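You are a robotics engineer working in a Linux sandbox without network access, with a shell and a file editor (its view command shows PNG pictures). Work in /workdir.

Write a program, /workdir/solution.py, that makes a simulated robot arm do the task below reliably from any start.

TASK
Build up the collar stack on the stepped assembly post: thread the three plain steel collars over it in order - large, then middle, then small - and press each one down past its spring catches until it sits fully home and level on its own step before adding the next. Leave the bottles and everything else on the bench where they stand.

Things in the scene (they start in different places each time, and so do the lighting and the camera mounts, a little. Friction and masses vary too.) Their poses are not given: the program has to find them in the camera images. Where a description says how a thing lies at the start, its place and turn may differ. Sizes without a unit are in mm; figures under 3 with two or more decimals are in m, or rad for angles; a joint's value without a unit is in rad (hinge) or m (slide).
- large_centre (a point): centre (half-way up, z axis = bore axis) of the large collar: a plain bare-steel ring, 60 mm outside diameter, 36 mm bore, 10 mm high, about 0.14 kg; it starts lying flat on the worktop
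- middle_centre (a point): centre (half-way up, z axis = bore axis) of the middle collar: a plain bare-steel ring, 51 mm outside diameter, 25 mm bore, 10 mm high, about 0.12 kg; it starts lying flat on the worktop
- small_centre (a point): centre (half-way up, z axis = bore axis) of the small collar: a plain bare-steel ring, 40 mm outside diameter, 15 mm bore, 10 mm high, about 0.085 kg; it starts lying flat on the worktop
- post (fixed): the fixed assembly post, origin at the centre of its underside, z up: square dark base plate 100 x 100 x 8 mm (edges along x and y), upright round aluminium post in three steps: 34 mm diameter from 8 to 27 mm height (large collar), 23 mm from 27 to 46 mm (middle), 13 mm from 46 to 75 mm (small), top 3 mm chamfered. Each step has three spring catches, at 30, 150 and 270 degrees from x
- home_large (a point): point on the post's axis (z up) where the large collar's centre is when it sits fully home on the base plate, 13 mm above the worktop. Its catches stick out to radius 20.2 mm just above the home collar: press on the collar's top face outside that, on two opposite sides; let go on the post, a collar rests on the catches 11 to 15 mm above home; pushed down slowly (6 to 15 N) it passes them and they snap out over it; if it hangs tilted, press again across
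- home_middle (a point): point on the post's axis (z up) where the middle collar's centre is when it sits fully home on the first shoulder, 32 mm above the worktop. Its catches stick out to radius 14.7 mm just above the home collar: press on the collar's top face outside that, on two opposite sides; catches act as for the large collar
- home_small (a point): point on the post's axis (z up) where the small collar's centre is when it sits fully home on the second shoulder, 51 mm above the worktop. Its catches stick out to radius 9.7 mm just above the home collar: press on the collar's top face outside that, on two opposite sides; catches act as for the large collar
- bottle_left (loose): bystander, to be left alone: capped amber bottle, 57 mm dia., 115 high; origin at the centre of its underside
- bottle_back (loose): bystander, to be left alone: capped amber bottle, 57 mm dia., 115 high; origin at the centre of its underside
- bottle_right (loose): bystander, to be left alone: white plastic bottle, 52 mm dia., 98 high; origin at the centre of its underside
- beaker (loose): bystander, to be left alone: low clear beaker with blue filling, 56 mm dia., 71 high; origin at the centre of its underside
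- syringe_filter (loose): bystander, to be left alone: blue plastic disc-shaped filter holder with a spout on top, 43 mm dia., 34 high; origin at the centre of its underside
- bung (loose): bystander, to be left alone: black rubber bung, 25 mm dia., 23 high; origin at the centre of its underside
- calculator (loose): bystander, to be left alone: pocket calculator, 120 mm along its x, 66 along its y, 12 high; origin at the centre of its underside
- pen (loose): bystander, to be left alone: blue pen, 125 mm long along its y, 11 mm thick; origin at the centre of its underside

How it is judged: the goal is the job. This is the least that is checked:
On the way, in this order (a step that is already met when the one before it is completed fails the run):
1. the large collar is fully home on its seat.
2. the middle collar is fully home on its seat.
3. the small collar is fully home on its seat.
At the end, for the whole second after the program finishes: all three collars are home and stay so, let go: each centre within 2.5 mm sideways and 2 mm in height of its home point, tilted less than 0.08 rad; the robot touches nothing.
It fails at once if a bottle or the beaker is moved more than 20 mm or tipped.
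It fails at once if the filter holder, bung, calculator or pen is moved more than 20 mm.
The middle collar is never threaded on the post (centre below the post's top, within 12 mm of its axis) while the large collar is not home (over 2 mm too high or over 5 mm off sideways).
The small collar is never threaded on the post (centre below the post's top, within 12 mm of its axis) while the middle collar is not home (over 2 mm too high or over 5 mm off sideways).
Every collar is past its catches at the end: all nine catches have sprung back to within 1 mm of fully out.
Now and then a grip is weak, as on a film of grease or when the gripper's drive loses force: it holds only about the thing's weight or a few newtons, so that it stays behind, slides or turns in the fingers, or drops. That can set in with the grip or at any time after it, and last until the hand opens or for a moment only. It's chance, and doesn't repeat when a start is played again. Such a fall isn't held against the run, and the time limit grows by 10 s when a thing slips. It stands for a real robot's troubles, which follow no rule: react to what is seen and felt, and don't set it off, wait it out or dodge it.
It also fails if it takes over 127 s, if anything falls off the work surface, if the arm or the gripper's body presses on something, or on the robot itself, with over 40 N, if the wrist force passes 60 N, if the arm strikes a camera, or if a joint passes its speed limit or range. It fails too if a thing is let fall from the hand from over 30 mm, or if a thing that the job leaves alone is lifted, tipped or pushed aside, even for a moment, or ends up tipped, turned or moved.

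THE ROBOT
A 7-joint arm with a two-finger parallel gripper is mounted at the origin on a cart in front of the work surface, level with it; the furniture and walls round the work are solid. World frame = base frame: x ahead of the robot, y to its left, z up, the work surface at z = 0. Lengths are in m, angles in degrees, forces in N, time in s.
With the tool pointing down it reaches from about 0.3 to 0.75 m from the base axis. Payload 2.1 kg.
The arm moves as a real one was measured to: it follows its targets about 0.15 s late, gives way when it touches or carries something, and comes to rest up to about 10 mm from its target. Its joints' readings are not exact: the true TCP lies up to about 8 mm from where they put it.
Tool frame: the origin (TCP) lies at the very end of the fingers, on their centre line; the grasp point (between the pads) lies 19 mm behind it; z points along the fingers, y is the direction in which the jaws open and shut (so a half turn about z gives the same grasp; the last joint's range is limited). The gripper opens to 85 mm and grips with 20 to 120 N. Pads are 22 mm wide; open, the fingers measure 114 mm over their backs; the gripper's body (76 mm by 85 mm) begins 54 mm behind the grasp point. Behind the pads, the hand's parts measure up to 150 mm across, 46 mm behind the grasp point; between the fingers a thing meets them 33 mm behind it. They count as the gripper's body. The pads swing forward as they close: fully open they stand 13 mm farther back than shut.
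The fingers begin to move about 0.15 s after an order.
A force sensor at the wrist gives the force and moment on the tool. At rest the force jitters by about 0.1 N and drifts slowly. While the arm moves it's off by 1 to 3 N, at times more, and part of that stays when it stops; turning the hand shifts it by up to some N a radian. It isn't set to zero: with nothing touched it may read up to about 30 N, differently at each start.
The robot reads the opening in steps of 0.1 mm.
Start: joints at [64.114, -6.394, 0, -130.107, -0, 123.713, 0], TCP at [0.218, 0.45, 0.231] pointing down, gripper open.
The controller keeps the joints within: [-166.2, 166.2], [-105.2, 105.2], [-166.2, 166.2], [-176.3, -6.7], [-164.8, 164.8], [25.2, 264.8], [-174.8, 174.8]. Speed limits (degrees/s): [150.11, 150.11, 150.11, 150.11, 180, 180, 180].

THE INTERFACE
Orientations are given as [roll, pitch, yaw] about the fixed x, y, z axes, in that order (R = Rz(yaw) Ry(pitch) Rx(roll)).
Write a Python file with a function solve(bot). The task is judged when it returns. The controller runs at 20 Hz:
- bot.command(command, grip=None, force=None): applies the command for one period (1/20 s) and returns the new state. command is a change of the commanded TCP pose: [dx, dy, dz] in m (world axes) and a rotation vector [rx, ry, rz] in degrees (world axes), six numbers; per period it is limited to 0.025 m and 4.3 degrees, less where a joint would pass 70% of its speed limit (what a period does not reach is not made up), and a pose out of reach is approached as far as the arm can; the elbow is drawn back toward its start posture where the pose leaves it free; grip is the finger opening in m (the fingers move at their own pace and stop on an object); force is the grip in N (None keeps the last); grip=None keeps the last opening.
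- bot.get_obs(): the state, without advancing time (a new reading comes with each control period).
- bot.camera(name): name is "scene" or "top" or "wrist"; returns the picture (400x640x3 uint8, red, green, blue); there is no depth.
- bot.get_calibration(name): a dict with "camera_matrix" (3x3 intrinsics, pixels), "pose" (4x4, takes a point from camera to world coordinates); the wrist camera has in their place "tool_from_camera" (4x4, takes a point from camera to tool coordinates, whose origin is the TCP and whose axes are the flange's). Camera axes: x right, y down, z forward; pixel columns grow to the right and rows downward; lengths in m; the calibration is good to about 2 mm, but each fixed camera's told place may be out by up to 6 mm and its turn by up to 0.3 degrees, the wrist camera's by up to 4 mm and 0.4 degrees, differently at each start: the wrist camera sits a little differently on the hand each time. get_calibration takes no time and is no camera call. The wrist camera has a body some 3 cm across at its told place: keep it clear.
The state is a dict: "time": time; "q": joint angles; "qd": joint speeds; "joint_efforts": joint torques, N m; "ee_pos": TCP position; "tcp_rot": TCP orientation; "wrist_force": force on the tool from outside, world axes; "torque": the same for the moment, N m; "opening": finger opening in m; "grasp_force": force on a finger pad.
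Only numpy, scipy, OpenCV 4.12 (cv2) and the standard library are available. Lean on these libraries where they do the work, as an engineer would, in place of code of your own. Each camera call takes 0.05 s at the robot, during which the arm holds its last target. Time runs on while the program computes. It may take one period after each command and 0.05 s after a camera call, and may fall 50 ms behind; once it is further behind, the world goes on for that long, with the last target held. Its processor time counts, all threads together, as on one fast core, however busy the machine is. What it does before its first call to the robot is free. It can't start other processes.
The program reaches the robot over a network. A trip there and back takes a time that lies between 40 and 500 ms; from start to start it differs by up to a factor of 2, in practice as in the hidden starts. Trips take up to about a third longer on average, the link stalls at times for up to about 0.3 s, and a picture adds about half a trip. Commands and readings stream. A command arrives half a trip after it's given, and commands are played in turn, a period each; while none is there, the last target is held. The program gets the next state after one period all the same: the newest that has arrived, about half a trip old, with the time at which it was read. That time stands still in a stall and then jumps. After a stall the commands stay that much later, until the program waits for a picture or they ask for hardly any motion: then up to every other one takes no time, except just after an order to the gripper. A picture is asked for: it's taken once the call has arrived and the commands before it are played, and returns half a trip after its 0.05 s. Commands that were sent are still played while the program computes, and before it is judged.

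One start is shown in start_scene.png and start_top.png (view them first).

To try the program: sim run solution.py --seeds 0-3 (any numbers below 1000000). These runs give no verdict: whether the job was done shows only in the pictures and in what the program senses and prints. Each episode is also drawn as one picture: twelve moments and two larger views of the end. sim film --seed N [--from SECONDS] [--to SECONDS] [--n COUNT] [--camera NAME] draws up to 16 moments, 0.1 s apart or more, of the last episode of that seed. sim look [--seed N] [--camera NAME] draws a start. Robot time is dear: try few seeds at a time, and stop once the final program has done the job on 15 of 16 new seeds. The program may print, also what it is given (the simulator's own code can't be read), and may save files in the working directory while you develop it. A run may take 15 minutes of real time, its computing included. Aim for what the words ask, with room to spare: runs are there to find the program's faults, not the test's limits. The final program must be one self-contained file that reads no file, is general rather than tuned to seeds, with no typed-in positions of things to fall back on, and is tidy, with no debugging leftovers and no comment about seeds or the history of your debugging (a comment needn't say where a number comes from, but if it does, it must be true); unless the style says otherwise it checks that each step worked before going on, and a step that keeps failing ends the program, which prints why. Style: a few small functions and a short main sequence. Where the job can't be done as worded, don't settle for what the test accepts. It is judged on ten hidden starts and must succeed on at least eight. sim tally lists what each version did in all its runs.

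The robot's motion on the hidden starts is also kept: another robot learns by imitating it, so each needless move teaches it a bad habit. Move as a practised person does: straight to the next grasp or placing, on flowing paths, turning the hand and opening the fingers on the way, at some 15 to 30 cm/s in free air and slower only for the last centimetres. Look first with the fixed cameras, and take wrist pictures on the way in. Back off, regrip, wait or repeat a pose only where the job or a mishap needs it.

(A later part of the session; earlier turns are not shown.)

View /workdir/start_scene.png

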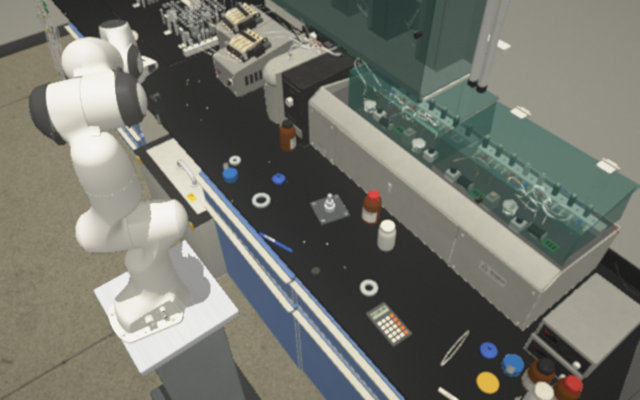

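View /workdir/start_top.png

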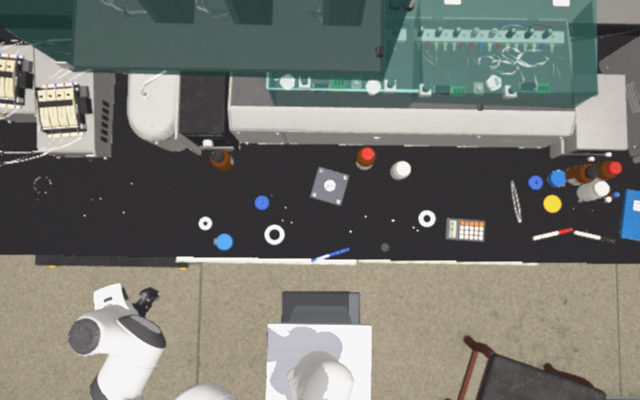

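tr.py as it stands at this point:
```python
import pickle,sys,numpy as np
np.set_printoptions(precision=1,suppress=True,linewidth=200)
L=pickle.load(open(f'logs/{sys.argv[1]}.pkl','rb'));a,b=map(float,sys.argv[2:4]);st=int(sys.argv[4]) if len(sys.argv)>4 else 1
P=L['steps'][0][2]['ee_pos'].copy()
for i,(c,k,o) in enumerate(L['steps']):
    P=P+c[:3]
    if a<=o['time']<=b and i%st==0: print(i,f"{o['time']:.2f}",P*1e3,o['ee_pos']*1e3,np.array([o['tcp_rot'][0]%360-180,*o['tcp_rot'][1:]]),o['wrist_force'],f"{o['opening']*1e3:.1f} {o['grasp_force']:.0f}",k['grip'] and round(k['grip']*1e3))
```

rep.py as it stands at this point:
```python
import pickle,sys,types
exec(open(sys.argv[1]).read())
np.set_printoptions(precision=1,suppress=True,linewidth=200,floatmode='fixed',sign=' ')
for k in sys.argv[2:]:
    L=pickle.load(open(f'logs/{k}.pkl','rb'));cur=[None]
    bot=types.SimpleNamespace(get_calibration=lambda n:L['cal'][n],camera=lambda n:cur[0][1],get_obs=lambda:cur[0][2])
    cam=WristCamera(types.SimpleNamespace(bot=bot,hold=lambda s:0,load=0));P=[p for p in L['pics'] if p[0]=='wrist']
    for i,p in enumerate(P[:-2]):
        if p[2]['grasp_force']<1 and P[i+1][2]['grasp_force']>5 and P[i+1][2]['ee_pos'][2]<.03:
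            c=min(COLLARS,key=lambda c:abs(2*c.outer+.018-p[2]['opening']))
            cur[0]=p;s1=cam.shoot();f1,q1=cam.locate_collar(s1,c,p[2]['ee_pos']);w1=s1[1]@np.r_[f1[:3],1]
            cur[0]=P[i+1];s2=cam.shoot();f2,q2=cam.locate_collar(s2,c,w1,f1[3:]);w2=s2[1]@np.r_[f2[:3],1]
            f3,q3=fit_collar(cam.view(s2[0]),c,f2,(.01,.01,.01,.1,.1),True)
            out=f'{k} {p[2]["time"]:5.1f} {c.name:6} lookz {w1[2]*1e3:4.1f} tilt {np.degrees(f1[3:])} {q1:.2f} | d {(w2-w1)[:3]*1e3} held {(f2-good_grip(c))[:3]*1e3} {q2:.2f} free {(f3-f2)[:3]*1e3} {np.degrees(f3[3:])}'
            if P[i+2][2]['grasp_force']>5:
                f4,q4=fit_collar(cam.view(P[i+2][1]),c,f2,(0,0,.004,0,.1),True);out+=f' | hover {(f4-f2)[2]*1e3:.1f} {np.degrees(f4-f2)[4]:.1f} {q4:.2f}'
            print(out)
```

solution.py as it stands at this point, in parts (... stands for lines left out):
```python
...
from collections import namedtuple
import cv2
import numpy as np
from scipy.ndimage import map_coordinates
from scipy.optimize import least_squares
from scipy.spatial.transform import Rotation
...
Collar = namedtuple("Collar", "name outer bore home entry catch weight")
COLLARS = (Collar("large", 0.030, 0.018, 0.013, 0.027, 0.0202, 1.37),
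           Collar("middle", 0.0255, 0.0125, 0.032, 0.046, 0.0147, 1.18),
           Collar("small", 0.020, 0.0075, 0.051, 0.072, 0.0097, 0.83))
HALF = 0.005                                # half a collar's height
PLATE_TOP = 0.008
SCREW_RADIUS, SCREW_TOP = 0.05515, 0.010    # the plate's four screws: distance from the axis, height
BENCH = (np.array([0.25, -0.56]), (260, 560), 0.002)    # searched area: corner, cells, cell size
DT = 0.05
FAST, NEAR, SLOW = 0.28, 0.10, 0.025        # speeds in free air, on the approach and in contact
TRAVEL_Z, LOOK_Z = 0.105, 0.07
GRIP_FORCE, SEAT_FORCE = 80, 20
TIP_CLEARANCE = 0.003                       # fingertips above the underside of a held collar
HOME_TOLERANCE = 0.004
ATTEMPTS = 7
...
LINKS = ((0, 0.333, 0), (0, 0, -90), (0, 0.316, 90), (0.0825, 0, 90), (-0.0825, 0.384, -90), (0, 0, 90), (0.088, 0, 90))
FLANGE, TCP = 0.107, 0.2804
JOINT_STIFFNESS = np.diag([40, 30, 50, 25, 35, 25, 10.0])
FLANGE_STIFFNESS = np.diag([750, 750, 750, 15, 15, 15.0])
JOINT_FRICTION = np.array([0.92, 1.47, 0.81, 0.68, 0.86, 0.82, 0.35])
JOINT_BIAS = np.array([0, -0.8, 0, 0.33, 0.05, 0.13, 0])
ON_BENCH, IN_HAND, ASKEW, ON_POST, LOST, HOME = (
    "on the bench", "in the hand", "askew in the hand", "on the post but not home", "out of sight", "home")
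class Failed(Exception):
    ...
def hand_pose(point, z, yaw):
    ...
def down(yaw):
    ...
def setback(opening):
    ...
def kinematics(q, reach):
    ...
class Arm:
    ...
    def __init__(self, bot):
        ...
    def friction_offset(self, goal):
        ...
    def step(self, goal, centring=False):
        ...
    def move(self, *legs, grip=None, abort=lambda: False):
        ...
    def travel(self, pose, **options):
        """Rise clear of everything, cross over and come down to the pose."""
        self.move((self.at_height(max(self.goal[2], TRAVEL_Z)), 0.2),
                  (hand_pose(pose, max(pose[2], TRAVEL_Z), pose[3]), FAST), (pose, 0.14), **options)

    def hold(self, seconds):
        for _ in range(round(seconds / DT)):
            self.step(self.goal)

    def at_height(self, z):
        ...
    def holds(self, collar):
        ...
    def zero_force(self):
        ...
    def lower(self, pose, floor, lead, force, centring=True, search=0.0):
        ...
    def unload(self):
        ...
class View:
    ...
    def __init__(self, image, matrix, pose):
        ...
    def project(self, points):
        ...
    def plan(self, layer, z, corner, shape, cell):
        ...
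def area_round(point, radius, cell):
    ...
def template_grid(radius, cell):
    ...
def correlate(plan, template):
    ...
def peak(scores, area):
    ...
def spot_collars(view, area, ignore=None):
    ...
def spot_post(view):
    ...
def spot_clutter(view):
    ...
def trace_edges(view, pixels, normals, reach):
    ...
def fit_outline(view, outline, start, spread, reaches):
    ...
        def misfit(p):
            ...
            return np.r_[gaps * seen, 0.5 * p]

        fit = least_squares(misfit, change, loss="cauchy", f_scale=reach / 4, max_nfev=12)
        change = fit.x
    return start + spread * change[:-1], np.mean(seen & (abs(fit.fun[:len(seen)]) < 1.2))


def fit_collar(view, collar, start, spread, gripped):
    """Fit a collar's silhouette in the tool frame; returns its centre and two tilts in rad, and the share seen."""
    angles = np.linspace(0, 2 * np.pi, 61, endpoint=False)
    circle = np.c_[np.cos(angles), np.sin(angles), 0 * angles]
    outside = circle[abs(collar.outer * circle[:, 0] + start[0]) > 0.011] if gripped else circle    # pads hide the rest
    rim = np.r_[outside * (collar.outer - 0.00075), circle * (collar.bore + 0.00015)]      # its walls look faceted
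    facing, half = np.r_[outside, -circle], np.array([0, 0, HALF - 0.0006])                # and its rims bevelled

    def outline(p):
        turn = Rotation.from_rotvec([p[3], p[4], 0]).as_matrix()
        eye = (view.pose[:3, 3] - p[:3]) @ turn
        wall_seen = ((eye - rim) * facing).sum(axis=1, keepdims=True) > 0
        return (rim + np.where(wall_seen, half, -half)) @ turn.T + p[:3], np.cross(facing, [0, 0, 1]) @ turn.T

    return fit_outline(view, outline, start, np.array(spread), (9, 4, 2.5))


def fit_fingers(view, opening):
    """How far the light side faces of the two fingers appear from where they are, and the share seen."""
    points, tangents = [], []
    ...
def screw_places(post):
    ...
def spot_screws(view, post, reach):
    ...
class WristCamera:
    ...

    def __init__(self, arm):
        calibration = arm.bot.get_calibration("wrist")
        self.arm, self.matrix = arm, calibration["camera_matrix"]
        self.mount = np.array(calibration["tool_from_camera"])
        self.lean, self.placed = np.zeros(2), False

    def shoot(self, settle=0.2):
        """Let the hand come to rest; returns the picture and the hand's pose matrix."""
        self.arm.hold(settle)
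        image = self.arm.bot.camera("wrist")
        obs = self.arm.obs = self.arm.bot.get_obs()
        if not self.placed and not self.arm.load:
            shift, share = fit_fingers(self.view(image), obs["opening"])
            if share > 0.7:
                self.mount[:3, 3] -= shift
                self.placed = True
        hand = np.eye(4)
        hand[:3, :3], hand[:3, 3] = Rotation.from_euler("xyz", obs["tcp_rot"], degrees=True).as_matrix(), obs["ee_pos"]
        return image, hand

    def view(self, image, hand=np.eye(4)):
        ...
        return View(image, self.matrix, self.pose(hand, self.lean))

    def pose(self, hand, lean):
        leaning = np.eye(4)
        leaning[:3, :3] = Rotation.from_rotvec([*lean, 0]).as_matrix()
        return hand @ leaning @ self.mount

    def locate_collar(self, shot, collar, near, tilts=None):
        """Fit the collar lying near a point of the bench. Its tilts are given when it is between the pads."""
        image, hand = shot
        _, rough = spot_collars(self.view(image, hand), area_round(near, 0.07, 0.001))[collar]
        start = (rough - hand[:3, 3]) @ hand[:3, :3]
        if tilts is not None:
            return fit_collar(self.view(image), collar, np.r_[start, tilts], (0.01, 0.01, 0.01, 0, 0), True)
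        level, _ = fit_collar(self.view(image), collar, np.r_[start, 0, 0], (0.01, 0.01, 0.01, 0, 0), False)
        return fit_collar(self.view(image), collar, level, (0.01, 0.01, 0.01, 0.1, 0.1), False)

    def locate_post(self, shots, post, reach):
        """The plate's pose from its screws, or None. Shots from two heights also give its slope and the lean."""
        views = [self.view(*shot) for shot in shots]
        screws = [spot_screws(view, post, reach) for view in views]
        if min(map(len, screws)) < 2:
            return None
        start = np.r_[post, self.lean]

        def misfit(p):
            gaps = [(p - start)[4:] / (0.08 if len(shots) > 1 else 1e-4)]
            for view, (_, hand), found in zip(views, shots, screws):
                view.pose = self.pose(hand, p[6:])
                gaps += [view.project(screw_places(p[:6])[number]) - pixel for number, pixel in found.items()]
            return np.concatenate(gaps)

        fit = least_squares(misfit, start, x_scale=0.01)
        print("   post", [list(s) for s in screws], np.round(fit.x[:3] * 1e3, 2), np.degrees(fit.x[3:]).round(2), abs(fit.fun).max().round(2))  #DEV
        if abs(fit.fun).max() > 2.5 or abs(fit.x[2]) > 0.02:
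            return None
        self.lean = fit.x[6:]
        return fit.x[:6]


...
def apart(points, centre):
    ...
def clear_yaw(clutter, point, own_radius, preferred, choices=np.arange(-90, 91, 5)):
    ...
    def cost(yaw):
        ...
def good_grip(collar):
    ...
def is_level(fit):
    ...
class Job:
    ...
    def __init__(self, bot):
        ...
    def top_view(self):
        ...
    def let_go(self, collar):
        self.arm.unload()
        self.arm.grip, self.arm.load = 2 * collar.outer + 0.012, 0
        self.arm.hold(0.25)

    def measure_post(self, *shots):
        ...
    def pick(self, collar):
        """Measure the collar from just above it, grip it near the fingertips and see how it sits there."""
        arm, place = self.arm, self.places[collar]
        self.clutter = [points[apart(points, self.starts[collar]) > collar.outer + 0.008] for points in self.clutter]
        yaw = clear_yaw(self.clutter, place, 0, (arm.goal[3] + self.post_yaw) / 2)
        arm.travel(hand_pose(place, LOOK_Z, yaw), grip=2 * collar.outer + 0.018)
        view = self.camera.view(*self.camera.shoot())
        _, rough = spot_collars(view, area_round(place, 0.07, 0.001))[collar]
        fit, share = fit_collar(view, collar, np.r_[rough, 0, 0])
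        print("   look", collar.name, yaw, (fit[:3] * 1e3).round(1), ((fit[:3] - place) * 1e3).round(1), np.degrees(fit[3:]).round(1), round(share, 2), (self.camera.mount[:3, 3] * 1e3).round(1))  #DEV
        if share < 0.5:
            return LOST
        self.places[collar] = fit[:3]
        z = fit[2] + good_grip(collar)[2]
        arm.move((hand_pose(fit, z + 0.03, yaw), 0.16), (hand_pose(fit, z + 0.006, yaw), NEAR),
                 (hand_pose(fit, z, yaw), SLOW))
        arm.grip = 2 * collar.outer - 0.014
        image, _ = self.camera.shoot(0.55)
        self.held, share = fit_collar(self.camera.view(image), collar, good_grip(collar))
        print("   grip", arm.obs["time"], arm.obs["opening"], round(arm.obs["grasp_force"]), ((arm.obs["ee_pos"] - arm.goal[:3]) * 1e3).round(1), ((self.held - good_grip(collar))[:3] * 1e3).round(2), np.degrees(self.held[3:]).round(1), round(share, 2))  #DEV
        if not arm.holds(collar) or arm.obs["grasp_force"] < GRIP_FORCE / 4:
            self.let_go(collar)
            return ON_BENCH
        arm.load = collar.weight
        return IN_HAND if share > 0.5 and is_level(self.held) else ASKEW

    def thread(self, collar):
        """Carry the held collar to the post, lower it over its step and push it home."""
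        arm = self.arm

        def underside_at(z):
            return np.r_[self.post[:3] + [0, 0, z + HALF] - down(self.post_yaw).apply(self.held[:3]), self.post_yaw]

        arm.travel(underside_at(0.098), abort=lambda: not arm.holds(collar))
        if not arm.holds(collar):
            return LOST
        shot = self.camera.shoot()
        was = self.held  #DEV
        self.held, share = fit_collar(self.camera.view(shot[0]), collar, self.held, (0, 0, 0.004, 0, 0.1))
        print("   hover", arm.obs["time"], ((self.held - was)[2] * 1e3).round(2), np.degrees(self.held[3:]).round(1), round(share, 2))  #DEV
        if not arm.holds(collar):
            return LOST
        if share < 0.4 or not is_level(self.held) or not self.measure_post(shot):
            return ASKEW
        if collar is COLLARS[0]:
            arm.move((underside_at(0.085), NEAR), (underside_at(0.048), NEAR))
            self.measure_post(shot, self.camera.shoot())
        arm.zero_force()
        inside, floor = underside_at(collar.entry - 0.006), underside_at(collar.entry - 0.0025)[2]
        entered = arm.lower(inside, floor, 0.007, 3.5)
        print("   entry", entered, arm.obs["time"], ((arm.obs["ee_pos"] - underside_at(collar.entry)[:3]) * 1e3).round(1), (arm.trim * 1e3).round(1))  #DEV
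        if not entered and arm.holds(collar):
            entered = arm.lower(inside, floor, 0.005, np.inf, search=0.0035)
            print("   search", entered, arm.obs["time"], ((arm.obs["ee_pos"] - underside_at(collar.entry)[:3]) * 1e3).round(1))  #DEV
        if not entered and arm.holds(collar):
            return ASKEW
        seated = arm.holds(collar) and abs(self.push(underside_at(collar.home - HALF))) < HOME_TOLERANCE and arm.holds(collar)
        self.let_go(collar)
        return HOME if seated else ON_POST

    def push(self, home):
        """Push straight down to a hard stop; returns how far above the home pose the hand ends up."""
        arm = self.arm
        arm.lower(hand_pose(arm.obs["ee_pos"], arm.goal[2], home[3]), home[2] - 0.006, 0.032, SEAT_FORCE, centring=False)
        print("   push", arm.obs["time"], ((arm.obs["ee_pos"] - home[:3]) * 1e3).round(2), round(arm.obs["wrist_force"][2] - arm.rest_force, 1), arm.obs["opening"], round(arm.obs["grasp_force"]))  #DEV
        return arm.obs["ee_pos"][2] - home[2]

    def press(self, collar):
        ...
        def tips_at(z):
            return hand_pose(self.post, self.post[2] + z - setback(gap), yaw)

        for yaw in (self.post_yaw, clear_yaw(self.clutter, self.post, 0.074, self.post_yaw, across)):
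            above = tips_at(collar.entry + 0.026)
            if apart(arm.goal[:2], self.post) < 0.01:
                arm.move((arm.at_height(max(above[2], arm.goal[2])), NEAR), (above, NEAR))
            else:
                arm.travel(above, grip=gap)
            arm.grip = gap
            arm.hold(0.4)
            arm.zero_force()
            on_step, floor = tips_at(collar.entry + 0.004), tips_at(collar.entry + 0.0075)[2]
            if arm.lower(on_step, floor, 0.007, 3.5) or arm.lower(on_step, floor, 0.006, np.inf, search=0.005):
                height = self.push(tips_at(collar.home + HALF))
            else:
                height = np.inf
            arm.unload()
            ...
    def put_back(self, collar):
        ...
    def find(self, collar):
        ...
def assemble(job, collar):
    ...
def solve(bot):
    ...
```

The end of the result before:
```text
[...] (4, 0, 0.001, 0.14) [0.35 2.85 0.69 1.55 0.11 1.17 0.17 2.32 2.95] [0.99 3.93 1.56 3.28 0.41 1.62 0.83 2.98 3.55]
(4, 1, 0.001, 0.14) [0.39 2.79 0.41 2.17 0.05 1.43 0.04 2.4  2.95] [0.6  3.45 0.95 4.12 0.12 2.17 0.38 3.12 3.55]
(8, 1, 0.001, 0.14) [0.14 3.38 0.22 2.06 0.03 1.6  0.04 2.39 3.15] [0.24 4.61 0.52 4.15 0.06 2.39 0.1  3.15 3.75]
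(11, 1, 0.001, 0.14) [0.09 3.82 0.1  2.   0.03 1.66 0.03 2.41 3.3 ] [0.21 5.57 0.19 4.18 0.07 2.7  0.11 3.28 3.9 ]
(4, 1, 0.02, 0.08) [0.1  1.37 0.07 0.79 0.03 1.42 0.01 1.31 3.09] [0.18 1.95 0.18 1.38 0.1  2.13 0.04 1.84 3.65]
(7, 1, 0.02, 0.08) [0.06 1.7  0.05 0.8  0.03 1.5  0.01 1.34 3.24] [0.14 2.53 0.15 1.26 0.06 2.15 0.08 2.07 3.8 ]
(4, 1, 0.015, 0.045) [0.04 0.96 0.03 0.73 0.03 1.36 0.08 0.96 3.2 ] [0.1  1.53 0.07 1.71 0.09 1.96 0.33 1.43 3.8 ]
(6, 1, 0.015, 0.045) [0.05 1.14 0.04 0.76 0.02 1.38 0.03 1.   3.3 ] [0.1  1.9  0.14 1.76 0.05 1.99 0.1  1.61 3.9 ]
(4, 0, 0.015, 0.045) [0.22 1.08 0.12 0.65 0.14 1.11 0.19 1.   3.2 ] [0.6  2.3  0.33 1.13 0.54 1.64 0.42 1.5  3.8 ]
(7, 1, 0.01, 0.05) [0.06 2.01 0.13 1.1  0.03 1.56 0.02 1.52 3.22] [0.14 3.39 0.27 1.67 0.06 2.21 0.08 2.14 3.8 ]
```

```bash
cd /workdir; cat > an13.py <<'E'
import pickle,types
from solution import *
np.set_printoptions(precision=2,suppress=True,linewidth=200)
log,pics,cal=pickle.load(open('d/exp1.pkl','rb'));cur=[None]
bot=types.SimpleNamespace(get_calibration=lambda n:cal,camera=lambda n:cur[0][0],get_obs=lambda:cur[0][1])
cam=WristCamera(types.SimpleNamespace(bot=bot,hold=lambda s:0,load=0));dq=np.array([0,.58,-.17,-.18,.78,-.07,0])
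for i in (2,4,5,6,7,8):
    cur[0]=pics[i];s=cam.shoot();f,q=cam.locate_collar(s,COLLARS[0],np.array([.43,.17]))
    g,q2=fit_collar(cam.view(s[0]),COLLARS[0],f,(.01,.01,.01,.1,.1),True)
    p,R,_=kinematics(np.radians(pics[i][1]['q']+dq),TCP)
    print(i,(s[1]@np.r_[f[:3],1])[:3]*1e3,np.degrees(f[3:]),q,(g-f)[:3]*1e3,(p+R.apply(f[:3]))*1e3)
E
python3 an13.py; python3 tr.py 2 4.3 5.8;  python3 tr.py 2 10.6 12.6
```

```text
2 [433.25 169.64   9.27] [-0.09  2.67] 1.0 [0.23 0.02 0.63] [427.57 168.06   3.28]
4 [432.02 171.37   9.55] [0.45 2.17] 1.0 [0.22 0.05 0.49] [426.94 168.78   3.7 ]
5 [431.4  172.31   9.4 ] [0.26 1.77] 0.9754098360655737 [0.23 0.07 0.39] [426.66 169.1    3.64]
6 [430.95 172.78   9.12] [0.3  1.77] 0.9590163934426229 [0.21 0.05 0.29] [426.45 169.17   3.44]
7 [431.04 172.81   9.27] [0.4  1.75] 0.9590163934426229 [0.2  0.06 0.28] [426.54 169.21   3.58]
8 [432.1  177.56   8.98] [-0.06  1.36] 0.9426229508196722 [0.03 0.01 0.03] [427.55 173.97   3.23]
69 4.31 [439.2 175.3  -2.7] [430.9 170.6  12.9] [-0.1  0.2 30. ] [  5.    6.8 -13. ] 77.9 0 78
70 4.36 [439.5 174.4  -2.8] [431.6 170.8   8.8] [-0.1  0.2 30. ] [  4.8   6.7 -13.2] 77.9 0 78
71 4.41 [439.7 173.9  -2.9] [432.2 171.    5.7] [-0.1  0.2 30. ] [  4.6   7.2 -12.7] 77.9 0 78
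72 4.47 [439.8 173.6  -2.9] [432.9 171.3   3. ] [-0.1  0.2 30. ] [  5.2   7.1 -12.9] 77.9 0 78
73 4.53 [439.7 173.4  -2.9] [433.3 171.5   1.7] [-0.1  0.2 30. ] [  5.1   7.  -12.5] 77.9 0 46
74 4.55 [439.1 173.   -2.8] [433.4 171.6   1.2] [-0.1  0.2 30. ] [  5.2   7.  -12.6] 77.9 0 46
75 4.60 [438.6 172.7  -2.7] [433.6 171.7   0.6] [-0.1  0.1 30. ] [  5.1   6.9 -12.4] 77.9 0 46
76 4.66 [437.7 172.4  -1.9] [433.7 171.8   0.2] [-0.   0.1 30. ] [  4.9   6.6 -12.3] 77.9 0 46
77 4.71 [436.7 172.2  -0.5] [433.7 171.9   0. ] [ 0.   0.1 30. ] [  4.8   6.7 -12.2] 77.9 0 46
78 4.75 [435.9 172.    0.7] [433.8 171.9   0. ] [ 0.   0.1 30. ] [  4.9   6.3 -12.1] 77.9 0 46
79 4.80 [435.4 171.8   1.6] [433.8 171.9   0. ] [ 0.   0.1 30. ] [  4.8   6.8 -12.3] 77.9 0 46
80 4.87 [435.1 171.8   2.1] [433.9 171.9   0. ] [ 0.   0.1 30. ] [  4.8   6.7 -12.2] 77.9 0 46
81 4.90 [434.8 171.7   2.5] [433.9 171.8   0. ] [ 0.   0.1 30. ] [  4.9   6.7 -12.2] 77.9 0 46
82 4.92 [434.7 171.7   2.8] [433.9 171.9   0. ] [ 0.   0.1 30. ] [  4.9   6.7 -12.3] 75.5 0 46
83 4.97 [434.6 171.7   2.9] [433.9 172.    0.1] [ 0.   0.1 30. ] [  4.8   6.7 -12.3] 68.9 0 46
84 5.49 [436.8 172.4   1.3] [433.5 171.9   1.4] [ 0.  -0.1 30. ] [ 4.1  6.6 -8.4] 56.3 86 46
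85 5.55 [437.3 172.6   0.9] [433.5 171.9   1.4] [ 0.  -0.1 30. ] [ 4.   6.6 -8.4] 56.3 86 46
86 5.60 [435.3 172.2   4. ] [433.5 171.9   1.5] [ 0.  -0.1 30. ] [ 4.   6.5 -8.5] 56.3 86 46
87 5.65 [433.4 171.7   8.4] [433.5 171.9   1.4] [ 0.  -0.1 30. ] [ 4.   6.6 -8.4] 56.3 86 46
88 5.70 [431.7 171.1  13.6] [433.5 171.9   1.5] [ 0.  -0.1 30. ] [ 3.9  6.7 -8.5] 56.3 86 46
89 5.72 [430.5 170.7  20. ] [433.5 171.9   1.5] [ 0.  -0.1 30. ] [ 4.   6.7 -8.6] 56.3 86 46
90 5.77 [429.8 170.4  27.5] [433.5 171.8   1.4] [ 0.  -0.1 30. ] [ 4.   6.6 -8.6] 56.3 86 46
170 10.66 [554.2 -88.7  30. ] [545.9 -85.5  41.3] [0.  0.1 0.1] [  6.    5.3 -13.7] 56.3 85 46
171 10.71 [554.6 -88.8  28.7] [545.9 -85.6  39.3] [-0.   0.1  0.1] [  5.6   5.5 -13.7] 56.3 85 46
172 10.76 [554.9 -88.8  27.5] [545.9 -85.7  37.6] [-0.   0.1  0.1] [  5.2   5.4 -13.7] 56.3 85 46
173 10.81 [555.1 -88.9  26.2] [545.9 -85.8  36.2] [-0.   0.1  0.1] [  5.3   5.4 -13.9] 56.3 85 46
174 10.86 [555.3 -88.9  25. ] [545.9 -85.8  35. ] [-0.   0.1  0.1] [  5.3   5.5 -13.9] 56.3 85 46
175 10.88 [555.4 -88.9  24.4] [546.  -85.8  34.5] [-0.   0.1  0.1] [  5.4   5.7 -13.7] 56.3 85 46
176 10.93 [555.5 -88.9  24.3] [546.  -85.7  33.5] [-0.   0.1  0.1] [  5.6   5.5 -14.1] 56.3 85 46
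177 11.01 [555.6 -88.9  24.3] [546.1 -85.7  32.1] [-0.   0.   0.1] [  5.5   5.7 -13.9] 56.3 85 46
178 11.06 [555.7 -89.   24.3] [546.2 -85.7  31.1] [-0.   0.1  0.1] [  5.6   5.8 -13.8] 56.3 85 46
179 11.11 [555.8 -89.   23.3] [546.4 -85.7  30. ] [-0.   0.1  0.1] [  5.4   5.5 -14. ] 56.3 85 46
180 11.15 [555.9 -89.   22.2] [546.7 -85.7  29.1] [-0.   0.1  0.1] [  5.2   5.7 -13.8] 56.3 85 46
181 11.20 [556.  -89.1  21.3] [547.3 -86.   28.1] [-0.  -0.   0.1] [  5.4   5.5 -12.9] 56.3 85 46
182 11.23 [555.9 -88.9  20. ] [547.8 -86.2  27.5] [-0.1 -0.1  0.1] [  5.6   5.9 -13.6] 56.3 85 46
183 11.27 [555.7 -88.9  18.8] [547.9 -86.4  26.9] [-0.1 -0.   0.1] [  5.4   5.6 -13.6] 56.3 85 46
184 11.32 [555.3 -88.7  17.6] [548.1 -86.4  25.9] [-0.  -0.   0.1] [  5.5   5.3 -13.4] 56.3 85 46
185 11.40 [554.7 -88.6  16.3] [548.6 -86.7  25.3] [-0.1 -0.   0.1] [  4.9   5.3 -12.8] 56.3 85 46
186 11.46 [553.8 -88.4  15.1] [548.6 -86.8  25.2] [-0.1 -0.   0.1] [  5.1   5.5 -12.4] 56.3 85 46
187 11.50 [553.3 -88.3  13.9] [548.6 -86.8  25.2] [-0.1 -0.   0.1] [  5.1   5.5 -12.3] 56.3 85 46
188 11.51 [552.9 -88.2  12.7] [548.6 -86.8  25.2] [-0.1 -0.   0.1] [  5.1   5.4 -12.1] 56.3 85 46
189 11.56 [552.9 -88.2  11.5] [548.6 -86.8  25. ] [-0.  -0.   0.1] [  4.9   5.4 -11.2] 56.3 85 46
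190 11.65 [552.9 -88.2  10.2] [548.7 -86.8  24.6] [-0.  -0.   0.1] [ 4.5  5.5 -8.6] 56.3 86 46
191 11.70 [553.1 -88.2   8.9] [548.7 -86.8  24.4] [-0.  -0.   0.1] [ 4.2  5.4 -7.7] 56.3 86 46
192 11.75 [553.4 -88.2   7.7] [548.7 -86.8  24.2] [-0.  -0.   0.1] [ 4.1  5.3 -6.6] 56.3 86 46
193 11.77 [553.7 -88.2   6.4] [548.8 -86.8  24.2] [-0.  -0.1  0.1] [ 3.9  5.4 -6.3] 56.3 86 46
194 11.82 [554.  -88.3   5.1] [548.7 -86.8  24.1] [-0.  -0.1  0. ] [ 3.7  5.5 -5.1] 56.3 86 46
195 11.88 [554.4 -88.3   3.8] [548.7 -86.8  23.9] [-0.  -0.1  0. ] [ 3.5  5.6 -4. ] 56.3 86 46
196 11.93 [554.8 -88.4   2.5] [548.7 -86.7  23.7] [ 0.  -0.1  0. ] [ 3.6  5.6 -2.5] 56.3 86 46
197 11.99 [555.1 -88.4   1.2] [548.7 -86.6  23.4] [ 0.  -0.1  0. ] [ 3.3  5.8 -1.6] 56.3 86 46
198 12.05 [555.3 -88.4  -0.1] [548.8 -86.5  23.2] [ 0.  -0.1  0. ] [ 2.9  5.9 -0.9] 56.3 86 46
199 12.10 [555.4 -88.4  -1.3] [548.9 -86.4  23. ] [ 0.  -0.2 -0. ] [2.5 5.8 1. ] 56.3 87 46
200 12.15 [555.5 -88.4  -2.6] [549.  -86.4  22.8] [ 0.  -0.2 -0. ] [2.6 5.8 1.2] 56.3 87 46
201 12.20 [555.5 -88.4  -3.9] [549.  -86.4  22.5] [ 0.  -0.2  0. ] [ 4.5  5.6 -2.2] 56.3 86 46
202 12.22 [555.6 -88.4  -5.1] [549.1 -86.4  22.2] [ 0.  -0.2 -0. ] [3.4 5.7 0.6] 56.3 87 46
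203 12.27 [555.6 -88.3  -6.4] [548.9 -86.5  20.7] [ 0.  -0.2 -0. ] [ 5.6  5.5 -8.3] 56.3 86 46
204 12.36 [555.6 -88.3  -7.6] [549.2 -86.5  13.8] [-0.  -0.3  0. ] [  7.8   8.  -11.6] 56.3 85 46
205 12.40 [555.6 -88.3  -8.9] [548.7 -86.2   9.8] [-0.1 -0.3  0.1] [-18.2  12.8  77.1] 56.3 96 46
206 12.45 [555.6 -88.3 -10.2] [549.4 -86.6  10.2] [-0.1 -0.4  0.1] [ 2.4  6.8 -1.1] 56.3 87 46
207 12.51 [555.6 -88.3 -11.4] [549.4 -86.6  10.1] [-0.1 -0.4  0.1] [ 2.5  6.3 -1.2] 56.3 87 46
208 12.56 [555.6 -88.3 -12.7] [549.4 -86.7  10.1] [-0.1 -0.4  0.1] [2.2 6.2 0. ] 56.3 87 46
209 12.57 [555.6 -88.2 -13.9] [549.4 -86.6  10.1] [-0.1 -0.4  0.1] [2.2 6.2 0.5] 56.3 87 46
```

```bash
cd /workdir; python3 - <<'E'
s=open('solution.py').read()
def R(a,b,n=1):
    global s
    assert s.count(a)>=1,a
    s=s.replace(a,b)
R('''        self.move((self.at_height(max(self.goal[2], TRAVEL_Z)), 0.2),
                  (hand_pose(pose, max(pose[2], TRAVEL_Z), pose[3]), FAST), (pose, 0.14), **options)
''','''        near = pose + [0, 0, 0.018, 0]
        self.move((self.at_height(max(self.goal[2], TRAVEL_Z)), 0.2),
                  (hand_pose(pose, max(near[2], TRAVEL_Z), pose[3]), FAST), (near, 0.14), (pose, 0.06), **options)
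''')
R('''            tick += 1
''','''            tick += 1
            self.trim *= 0.9
''')
R('''        for _ in range(round(seconds / DT)):
            self.step(self.goal)
''','''        for _ in range(round(seconds / DT)):
            self.obs = self.bot.command(np.zeros(6), grip=self.grip, force=GRIP_FORCE)
''')
R('settle=0.2','settle=0.25')
R('def fit_collar(view, collar, start, spread, gripped):','def fit_collar(view, collar, start, spread, gripped, reaches):')
R('np.array(spread), (9, 4, 2.5))','np.array(spread), reaches)')
R('''    facing, half = np.r_[outside, -circle], np.array([0, 0, HALF - 0.0006])                # and its rims bevelled
''','''    facing = np.r_[outside, -circle]
    half = np.outer(np.repeat([HALF - 0.001, HALF - 0.0004], [len(outside), len(circle)]), [0, 0, 1])      # bevelled rims
''')
a=s.index('    def locate_collar(');b=s.index('    def locate_post(')
s=s[:a]+'''    def locate_collar(self, shot, collar, gripped):
        """Fit the collar that lies under the hand, first as if level and then with its tilts."""
        image, hand = shot
        _, rough = spot_collars(self.view(image, hand), area_round(hand[:3, 3], 0.07, 0.001))[collar]
        view, start = self.view(image), np.r_[(rough - hand[:3, 3]) @ hand[:3, :3], 0, 0]
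        level, _ = fit_collar(view, collar, start, (0.01, 0.01, 0.01, 0, 0), gripped, (9, 4))
        return fit_collar(view, collar, level, (0.01, 0.01, 0.01, 0.1, 0.1), gripped, (4, 2.5))

'''+s[b:]
a=s.index('        view = self.camera.view(*self.camera.shoot())');b=s.index('    def thread(')
s=s[:a]+'''        image, hand = self.camera.shoot()
        fit, share = self.camera.locate_collar((image, hand), collar, False)
        centre = hand[:3] @ np.r_[fit[:3], 1]
        print("   look", collar.name, yaw, (centre * 1e3).round(1), ((centre - place) * 1e3).round(1), np.degrees(fit[3:]).round(1), round(share, 2), (self.camera.mount[:3, 3] * 1e3).round(1))  #DEV
        if share < 0.5:
            return LOST
        self.places[collar] = centre
        z = centre[2] + good_grip(collar)[2]
        arm.move((hand_pose(centre, z + 0.03, yaw), 0.16), (hand_pose(centre, z + 0.006, yaw), NEAR),
                 (hand_pose(centre, z, yaw), SLOW))
        for _ in range(2):
            arm.grip = 2 * collar.outer - 0.014
            self.held, share = self.camera.locate_collar(self.camera.shoot(0.55), collar, True)
            print("   grip", arm.obs["time"], arm.obs["opening"], round(arm.obs["grasp_force"]), ((arm.obs["ee_pos"] - arm.goal[:3]) * 1e3).round(1), ((self.held - good_grip(collar))[:3] * 1e3).round(2), np.degrees(self.held[3:]).round(1), round(share, 2))  #DEV
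            if arm.holds(collar) and arm.obs["grasp_force"] > GRIP_FORCE / 2:
                arm.load = collar.weight
                return IN_HAND if share > 0.5 and is_level(self.held) else ASKEW
            self.let_go(collar)
        return ON_BENCH

'''+s[b:]
R('underside_at(0.098)','underside_at(0.092)')
R('(0, 0, 0.004, 0, 0.1))','(0, 0, 0.002, 0, 0.03), True, (2.5, 2.5))')
R('share < 0.4 or','share < 0.35 or')
R('arm.move((underside_at(0.085), NEAR), (underside_at(0.048), NEAR))','arm.move((underside_at(0.084), NEAR), (underside_at(0.044), NEAR))')
R('''        if not entered and arm.holds(collar):
            return ASKEW
''','''        if not entered and arm.holds(collar):
            arm.move((underside_at(0.092), 0.05))
            return ASKEW
''')
R('0.032, SEAT_FORCE','0.028, SEAT_FORCE')
R('''            arm.unload()
            if height''','''            self.let_go(collar)
            if height''')
open('solution.py','w').write(s)
s=open('rep.py').read()
s=s.replace("s1,c,p[2]['ee_pos'])","s1,c,False)").replace("s2,c,w1,f1[3:])","s2,c,True)").replace("f3,q3=fit_collar(cam.view(s2[0]),c,f2,(.01,.01,.01,.1,.1),True)","f3=f2").replace(" free {(f3-f2)[:3]*1e3}","")
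s=s.replace("(0,0,.004,0,.1),True);","(0,0,.002,0,.03),True,(2.5,2.5));out+=str([round(float(fit_collar(cam.view(P[i+2][1]),c,f2+d,(0,0,.002,0,.03),True,(2.5,2.5))[1]),2) for d in np.array([[0,0,.004,0,0],[0,0,-.004,0,0],[0,0,0,0,.2],[0,0,0,0,-.2]])]);")
open('rep.py','w').write(s)
E
OMP_NUM_THREADS=1 python3 rep.py solution.py 2 3 4 5; cat solution.py logger.py > dev.py; sim run dev.py --seeds 2-5
```

```text
2   3.2 large  lookz 10.5 tilt [-1.2  1.5] 1.00 | d [-1.3 -0.5 -0.7] held [-2.6 -0.7 -1.2] 0.96 [-0.6  1.1][0.71, 0.72, 0.72, 0.7] | hover -0.0 0.0 0.72
2  17.0 middle lookz 12.0 tilt [-0.4  2.9] 0.98 | d [-2.0  2.2 -0.5] held [-4.3 -0.6 -2.8] 0.93 [-0.5  2.0][0.6, 0.62, 0.62, 0.61] | hover 0.0 0.3 0.61
2  29.9 small  lookz 11.4 tilt [-1.8  3.5] 0.99 | d [ 0.7 -2.0 -0.2] held [-5.9 -0.8 -3.7] 0.90 [-0.9  1.2][0.66, 0.5, 0.67, 0.66] | hover 0.1 0.5 0.68
3   2.9 large  lookz 11.4 tilt [-1.2  1.8] 1.00 | d [-0.2 -0.3 -0.7] held [-2.7 -0.9 -1.5] 0.97 [-0.7  1.5][0.74, 0.72, 0.72, 0.72] | hover -0.0 0.1 0.72
3  16.8 middle lookz 13.7 tilt [-1.6  1.7] 0.99 | d [-3.7  1.4 -3.2] held [-6.0 -0.9 -0.4] 0.94 [-1.3  1.4][0.6, 0.6, 0.61, 0.59] | hover -0.0 -0.2 0.62
3  29.6 middle lookz 11.3 tilt [-1.6  1.9] 1.00 | d [-3.3  0.7 -0.8] held [-5.3 -0.9 -2.4] 0.95 [-0.9  1.4][0.59, 0.6, 0.59, 0.61] | hover -0.1 -0.3 0.60
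3  41.3 small  lookz  8.0 tilt [-1.8  2.7] 0.98 | d [-0.4 -4.6  2.5] held [-6.8 -0.9 -3.9] 0.86 [-0.6  1.8][0.33, 0.53, 0.51, 0.49] | hover 0.2 0.2 0.51
4   4.8 large  lookz 10.3 tilt [-1.2  1.0] 0.99 | d [ 1.2 -0.8  0.1] held [-2.7 -0.9 -2.3] 0.96 [-1.0  0.6][0.83, 0.83, 0.84, 0.82] | hover 0.6 -0.5 0.84
4  18.6 middle lookz 11.7 tilt [-0.5  2.4] 1.00 | d [-1.8  0.2 -0.7] held [-3.9 -0.7 -2.3] 0.95 [-0.3  1.9][0.83, 0.82, 0.83, 0.82] | hover 0.2 0.2 0.83
4  31.1 small  lookz 11.5 tilt [-1.0  2.6] 0.97 | d [-4.9  1.5 -1.9] held [-9.5 -0.8 -3.2] 0.90 [-1.1  2.9]
4  40.4 small  lookz  7.7 tilt [-1.2  3.4] 1.00 | d [-3.1 -0.2  1.9] held [-8.5 -0.8 -3.6] 0.90 [-1.1  2.4]
4  49.5 small  lookz 10.9 tilt [-1.1  3.3] 1.00 | d [-5.9  0.5 -1.3] held [-9.9 -0.8 -3.3] 0.90 [-1.1  2.8]
4  58.5 small  lookz 11.5 tilt [-1.2  3.2] 1.00 | d [-4.5  1.2 -2.1] held [-8.8 -0.7 -3.2] 0.89 [-1.2  3.1]
4  68.0 small  lookz 10.4 tilt [-1.5  3.1] 1.00 | d [-2.6  1.0 -0.7] held [-7.5 -0.8 -3.5] 0.89 [-1.0  2.1]
4  77.3 small  lookz 11.6 tilt [-1.0  3.0] 1.00 | d [-5.8  1.3 -1.7] held [-10.1  -0.8  -3.6] 0.90 [-1.1  2.6]
5   3.1 large  lookz 10.3 tilt [-0.6  1.2] 0.99 | d [-2.6 -0.7 -0.8] held [-3.2 -0.9 -1.8] 0.97 [-0.6  1.4]
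5   8.2 large  lookz 12.5 tilt [-0.3  1.3] 0.99 | d [-5.4 -1.1 -3.2] held [-6.8 -0.9  1.4] 0.96 [-0.2  1.3]
5  17.4 large  lookz 11.5 tilt [-0.4  1.6] 0.99 | d [-3.9  0.0 -2.3] held [-5.5 -1.0 -0.0] 0.95 [ 0.0  1.3]
5  26.6 large  lookz 12.4 tilt [-0.2  1.3] 1.00 | d [-5.1 -0.8 -3.3] held [-7.5 -0.6  1.3] 0.97 [-0.1  1.3]
5  35.7 large  lookz 10.1 tilt [-0.3  1.6] 0.98 | d [-4.6 -1.3 -1.0] held [-6.3 -1.0 -1.5] 0.95 [ 0.1  1.3][0.81, 0.82, 0.81, 0.79] | hover -0.2 0.0 0.81
5  52.8 middle lookz 11.0 tilt [ 0.2  1.5] 0.98 | d [-1.0  1.8 -1.0] held [-3.7 -0.9 -2.5] 0.96 [ 0.1  1.7][0.8, 0.73, 0.8, 0.6] | hover -0.1 0.3 0.78
5  74.0 middle lookz 13.1 tilt [-0.0  1.6] 1.00 | d [-4.5  0.4 -3.1] held [-2.9 -0.9 -0.1] 0.96 [ 0.2  1.6][0.75, 0.75, 0.75, 0.73] | hover -0.1 0.3 0.74
5  90.8 small  lookz 13.9 tilt [ 0.6  3.5] 0.98 | d [-1.9 -3.2 -1.7] held [-4.6 -1.0 -3.4] 0.89 [-0.4  2.4][0.71, 0.72, 0.72, 0.73] | hover 0.1 0.5 0.72
seed 2: ran (41.91 s, 0.13 s of it while the program computed)
  peaks (forces smoothed over 0.04 s; joint_speed as a share of its limit): {'wrist_N': 30.29, 'joint_speed': 0.28}
  printed:
       look large 30 [417.6 155.9   9.9] [-0.4 -0.1  4.9] [-0.8  1.1] 0.98 [ -84.3  -24.6 -143. ]
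       grip 5.825 0.055328 85 [2.1 0.9 1. ] [-0.65 -0.96  1.6 ] [-0.4  1.1] 0.97
      5.8 s: the large collar is in the hand
       hover 8.8167 0.05 [-0.4  1.8] 0.76
       post [[0, 1, 2, 3]] [501.22 -59.7    4.54] [61.18  0.   -0.    0.   -0.  ] 0.25
       post [[0, 1, 2, 3], [0, 1]] [501.   -59.18   4.14] [61.16  0.39  0.14  0.39 -0.24] 0.09
       entry True 11.7417 [-0.8  0.3 -3.1] [ 0.6 -0.9  0. ]
       push 13.2667 [0.35 0.51 0.42] 21.4 0.055328 87
     13.8 s: the large collar is home
       look middle -55 [ 450.9 -262.8   10.6] [ 0.9 -2.8  5.6] [0.4 1.4] 1.0 [ -84.3  -24.6 -143. ]
       grip 18.9667 0.046417 83 [1.9 0.7 1. ] [ 0.69 -0.83  1.49] [0.4 1.4] 0.95
     19.0 s: the middle collar is in the hand
       hover 21.8583 0.05 [0.4 2.2] 0.76
       post [[0, 1, 2]] [501.09 -60.32   4.43] [61.24  0.39  0.14  0.39 -0.24] 0.03
       entry True 23.4667 [ 0.   0.3 -2.5] [ 1.5 -1.2  0. ]
       push 25.0167 [0.01 0.12 0.32] 20.8 0.046417 85
     25.6 s: the middle collar is home
       look small 0 [542.1 424.2  12.9] [ 0.1 -1.8  7.9] [0.7 3.3] 0.99 [ -84.3  -24.6 -143. ]
       grip 31.85 0.035112000000000004 80 [0.1 0.3 1.4] [ 0.18 -0.94  1.94] [0.2 2.6] 0.91
     31.9 s: the small collar is in the hand
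       hover 35.6917 0.14 [0.2 3.4] 0.62
       post [[0, 1, 2]] [501.38 -59.65   4.41] [61.14  0.39  0.14  0.39 -0.24] 0.14
       entry True 36.9417 [-0.6 -0.1 -3.3] [ 0.9 -0.2  0. ]
       push 38.8417 [-0.59 -0.01  0.6 ] 20.1 0.035112000000000004 83
     39.4 s: the small collar is home
    log 7
seed 3: ran (45.27 s)
  peaks (forces smoothed over 0.04 s; joint_speed as a share of its limit): {'wrist_N': 28.21, 'joint_speed': 0.36}
  printed:
       look large 30 [ 459.6 -300.4    9.3] [3.6 3.6 4.3] [-1.2  0.7] 0.99 [ -81.   -24.9 -141. ]
       grip 7.2167 0.055727000000000006 86 [4.3 1.4 0.7] [-2.25 -0.89 -0.39] [-1.2 -0.4] 0.96
      7.2 s: the large collar is in the hand
       hover 10.3167 0.11 [-1.2 -0.1] 0.83
       post [[0, 1, 2, 3]] [587.27 -79.21   5.66] [27.52  0.   -0.    0.   -0.  ] 0.64
       post [[0, 1, 2, 3], [0, 1, 2]] [587.71 -77.68   5.  ] [27.51  1.22  0.72  1.21  0.19] 0.27
       entry True 13.2333 [-0.7  1.3 -2.9] [ 0.4 -1.2  0. ]
       push 14.875 [-0.43  0.46  0.49] 21.2 0.055727000000000006 87
     15.4 s: the large collar is home
       look middle -5 [507.5 325.3  11.4] [7.5 7.3 6.4] [0.8 2.5] 1.0 [ -81.   -24.9 -141. ]
       grip 21.4333 0.048412000000000004 37 [ 0.7 -0.3  0.4] [-1.63 -0.57  2.06] [0.7 2.2] 0.95
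       grip 22.9667 0.046683 82 [-0.6 -1.   0.2] [-0.24 -0.6   1.07] [0.8 2.1] 0.94
     23.0 s: the middle collar is in the hand
       hover 26.5583 0.08 [0.8 2.2] 0.78
       post [[0, 1, 2, 3]] [587.81 -76.72   4.69] [27.54  1.22  0.72  1.21  0.19] 0.14
       entry True 28.2583 [-1.  -0.7 -2.9] [ 1.5 -0.4  0. ]
       push 29.775 [-0.52 -0.61  0.84] 20.1 0.046683 85
     30.3 s: the middle collar is home
       look small 0 [409.5 157.6  10.5] [7.5 7.6 5.5] [0.2 2.9] 0.98 [ -81.   -24.9 -141. ]
       grip 35.75 0.035112000000000004 80 [1.3 0.1 1.1] [-1.47 -0.67  1.97] [0.4 2.6] 0.91
     35.8 s: the small collar is in the hand
       hover 39.0583 0.09 [0.4 2.8] 0.68
       post [[0, 1, 2, 3]] [587.99 -76.69   4.21] [27.57  1.22  0.72  1.21  0.19] 0.26
       entry True 40.3667 [-1.3 -0.6 -3.8] [ 0.9 -0.2  0. ]
       push 42.325 [-1.03 -0.83  1.25] 24.3 0.035112000000000004 83
     42.9 s: the small collar is home
    log 9
seed 4: ran (42.39 s, 0.38 s of it while the program computed)
  peaks (forces smoothed over 0.04 s; joint_speed as a share of its limit): {'wrist_N': 29.56, 'joint_speed': 0.29}
  printed:
       look large 30 [564.8 405.8  13. ] [8.8 1.8 8. ] [-0.8  1.6] 1.0 [ -80.9  -25.  -146. ]
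       grip 5.9417 0.054929000000000006 85 [1.5 0.3 1.9] [ 0.27 -0.78  2.68] [-0.7  1.3] 0.98
      5.9 s: the large collar is in the hand
       hover 9.4417 0.03 [-0.7  1.6] 0.68
       post [[0, 1]] [511.42  44.46   4.7 ] [81.08 -0.   -0.    0.   -0.  ] 0.0
       post [[0, 1], [0, 1]] [509.37  46.08   5.11] [ 8.10e+01  4.00e-02  2.40e-01  1.21e+00 -1.59e+00] 0.35
       entry True 12.45 [-0.8  0.4 -2.6] [ 0.5 -0.6  0. ]
       push 14.0417 [ 0.9   0.33 -0.1 ] 20.1 0.054929000000000006 87
     14.5 s: the large collar is home
       look middle 0 [ 498.  -330.4   11.4] [10.  -4.4  6.4] [ 0.2 -0.1] 1.0 [ -80.9  -25.  -146. ]
       grip 20.5 0.046284000000000006 83 [2.5 0.6 1.7] [ 0.22 -0.77  1.97] [ 0.1 -0.5] 0.95
     20.5 s: the middle collar is in the hand
       hover 24.0667 0.02 [ 0.1 -0.2] 0.74
       post [[0, 1]] [508.61  45.1    5.17] [ 8.107e+01  4.000e-02  2.400e-01  1.210e+00 -1.590e+00] 0.0
       entry True 25.7167 [ 0.7  0.5 -3. ] [ 1.6 -0.8  0. ]
       push 27.3083 [ 1.76  0.13 -0.08] 20.8 0.046284000000000006 85
     27.8 s: the middle collar is home
       look small 0 [445.7 213.2  10.9] [9.7 1.2 5.9] [0.5 1. ] 0.96 [ -80.9  -25.  -146. ]
       grip 33.05 0.034846 80 [ 1.8 -0.2  0.8] [ 0.18 -0.77  0.95] [0.8 0.3] 0.93
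     33.0 s: the small collar is in the hand
       hover 36.0 0.03 [0.8 0.7] 0.78
       post [[0, 1]] [508.41  45.66   5.04] [ 8.098e+01  4.000e-02  2.400e-01  1.210e+00 -1.590e+00] 0.0
       entry True 37.2667 [-0.5 -0.4 -2.5] [0.7 0.4 0. ]
       push 39.275 [ 1.36 -0.26  0.53] 20.3 0.034846 83
     39.9 s: the small collar is home
    log 8
seed 5: ran (40.53 s, 0.06 s of it while the program computed)
  peaks (forces smoothed over 0.04 s; joint_speed as a share of its limit): {'wrist_N': 29.04, 'joint_speed': 0.21}
  printed:
       look large 40 [439.4 208.6  10.2] [5.4 2.6 5.2] [-0.6  1.1] 0.99 [ -78.5  -24.1 -144.3]
       grip 5.6667 0.055328 86 [2.3 1.2 1.6] [-0.42 -0.92  2.2 ] [-0.5  0.9] 0.98
      5.7 s: the large collar is in the hand
       hover 8.75 -0.01 [-0.5  1.2] 0.71
       post [[0, 1]] [567.21  -1.28   4.04] [74.51  0.    0.   -0.   -0.  ] 0.0
       entry True 11.65 [-1.  -0.4 -2.7] [ 0.9 -1.1  0. ]
       push 13.125 [-0.04 -0.18  1.03] 20.3 0.055328 87
     13.7 s: the large collar is home
       look middle 0 [526.3 295.7  11.2] [6.3 1.7 6.2] [-0.4  2.2] 0.99 [ -78.5  -24.1 -144.3]
       grip 19.1083 0.046417 82 [1.4 0.1 1.4] [-0.73 -0.82  1.66] [-0.3  1.6] 0.96
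     19.1 s: the middle collar is in the hand
       hover 22.2917 0.14 [-0.3  2.1] 0.76
       post [[0, 1, 2]] [567.    -2.85   5.17] [74.44  0.   -0.    0.   -0.  ] 0.36
       entry True 23.9 [-0.2  1.  -3. ] [1.4 0.2 0. ]
       push 25.425 [ 0.17  1.19 -0.1 ] 20.8 0.046417 85
     26.0 s: the middle collar is home
       look small 0 [ 451.7 -257.8   10.6] [ 5.7 -1.8  5.6] [-1.4  1.4] 0.98 [ -78.5  -24.1 -144.3]
       grip 31.3417 0.035511 80 [2.  0.5 0.8] [-0.69 -1.01  0.84] [-1.2  1.3] 0.94
     31.3 s: the small collar is in the hand
       hover 34.45 0.05 [-1.2  1.6] 0.73
       post [[1, 2]] [567.22  -2.96   5.98] [74.31  0.   -0.    0.   -0.  ] 0.0
       entry True 35.6583 [-0.7  0.5 -3.7] [ 0.8 -0.2  0. ]
       push 37.4333 [-0.37  1.6  -0.38] 20.0 0.035511 82
     38.0 s: the small collar is home
    log 6
seed 2 drawn, picture: /workdir/pics/film_25_2.png
seed 3 drawn, picture: /workdir/pics/film_25_3.png
seed 4 drawn, picture: /workdir/pics/film_25_4.png
seed 5 drawn, picture: /workdir/pics/film_25_5.png
4 run
```

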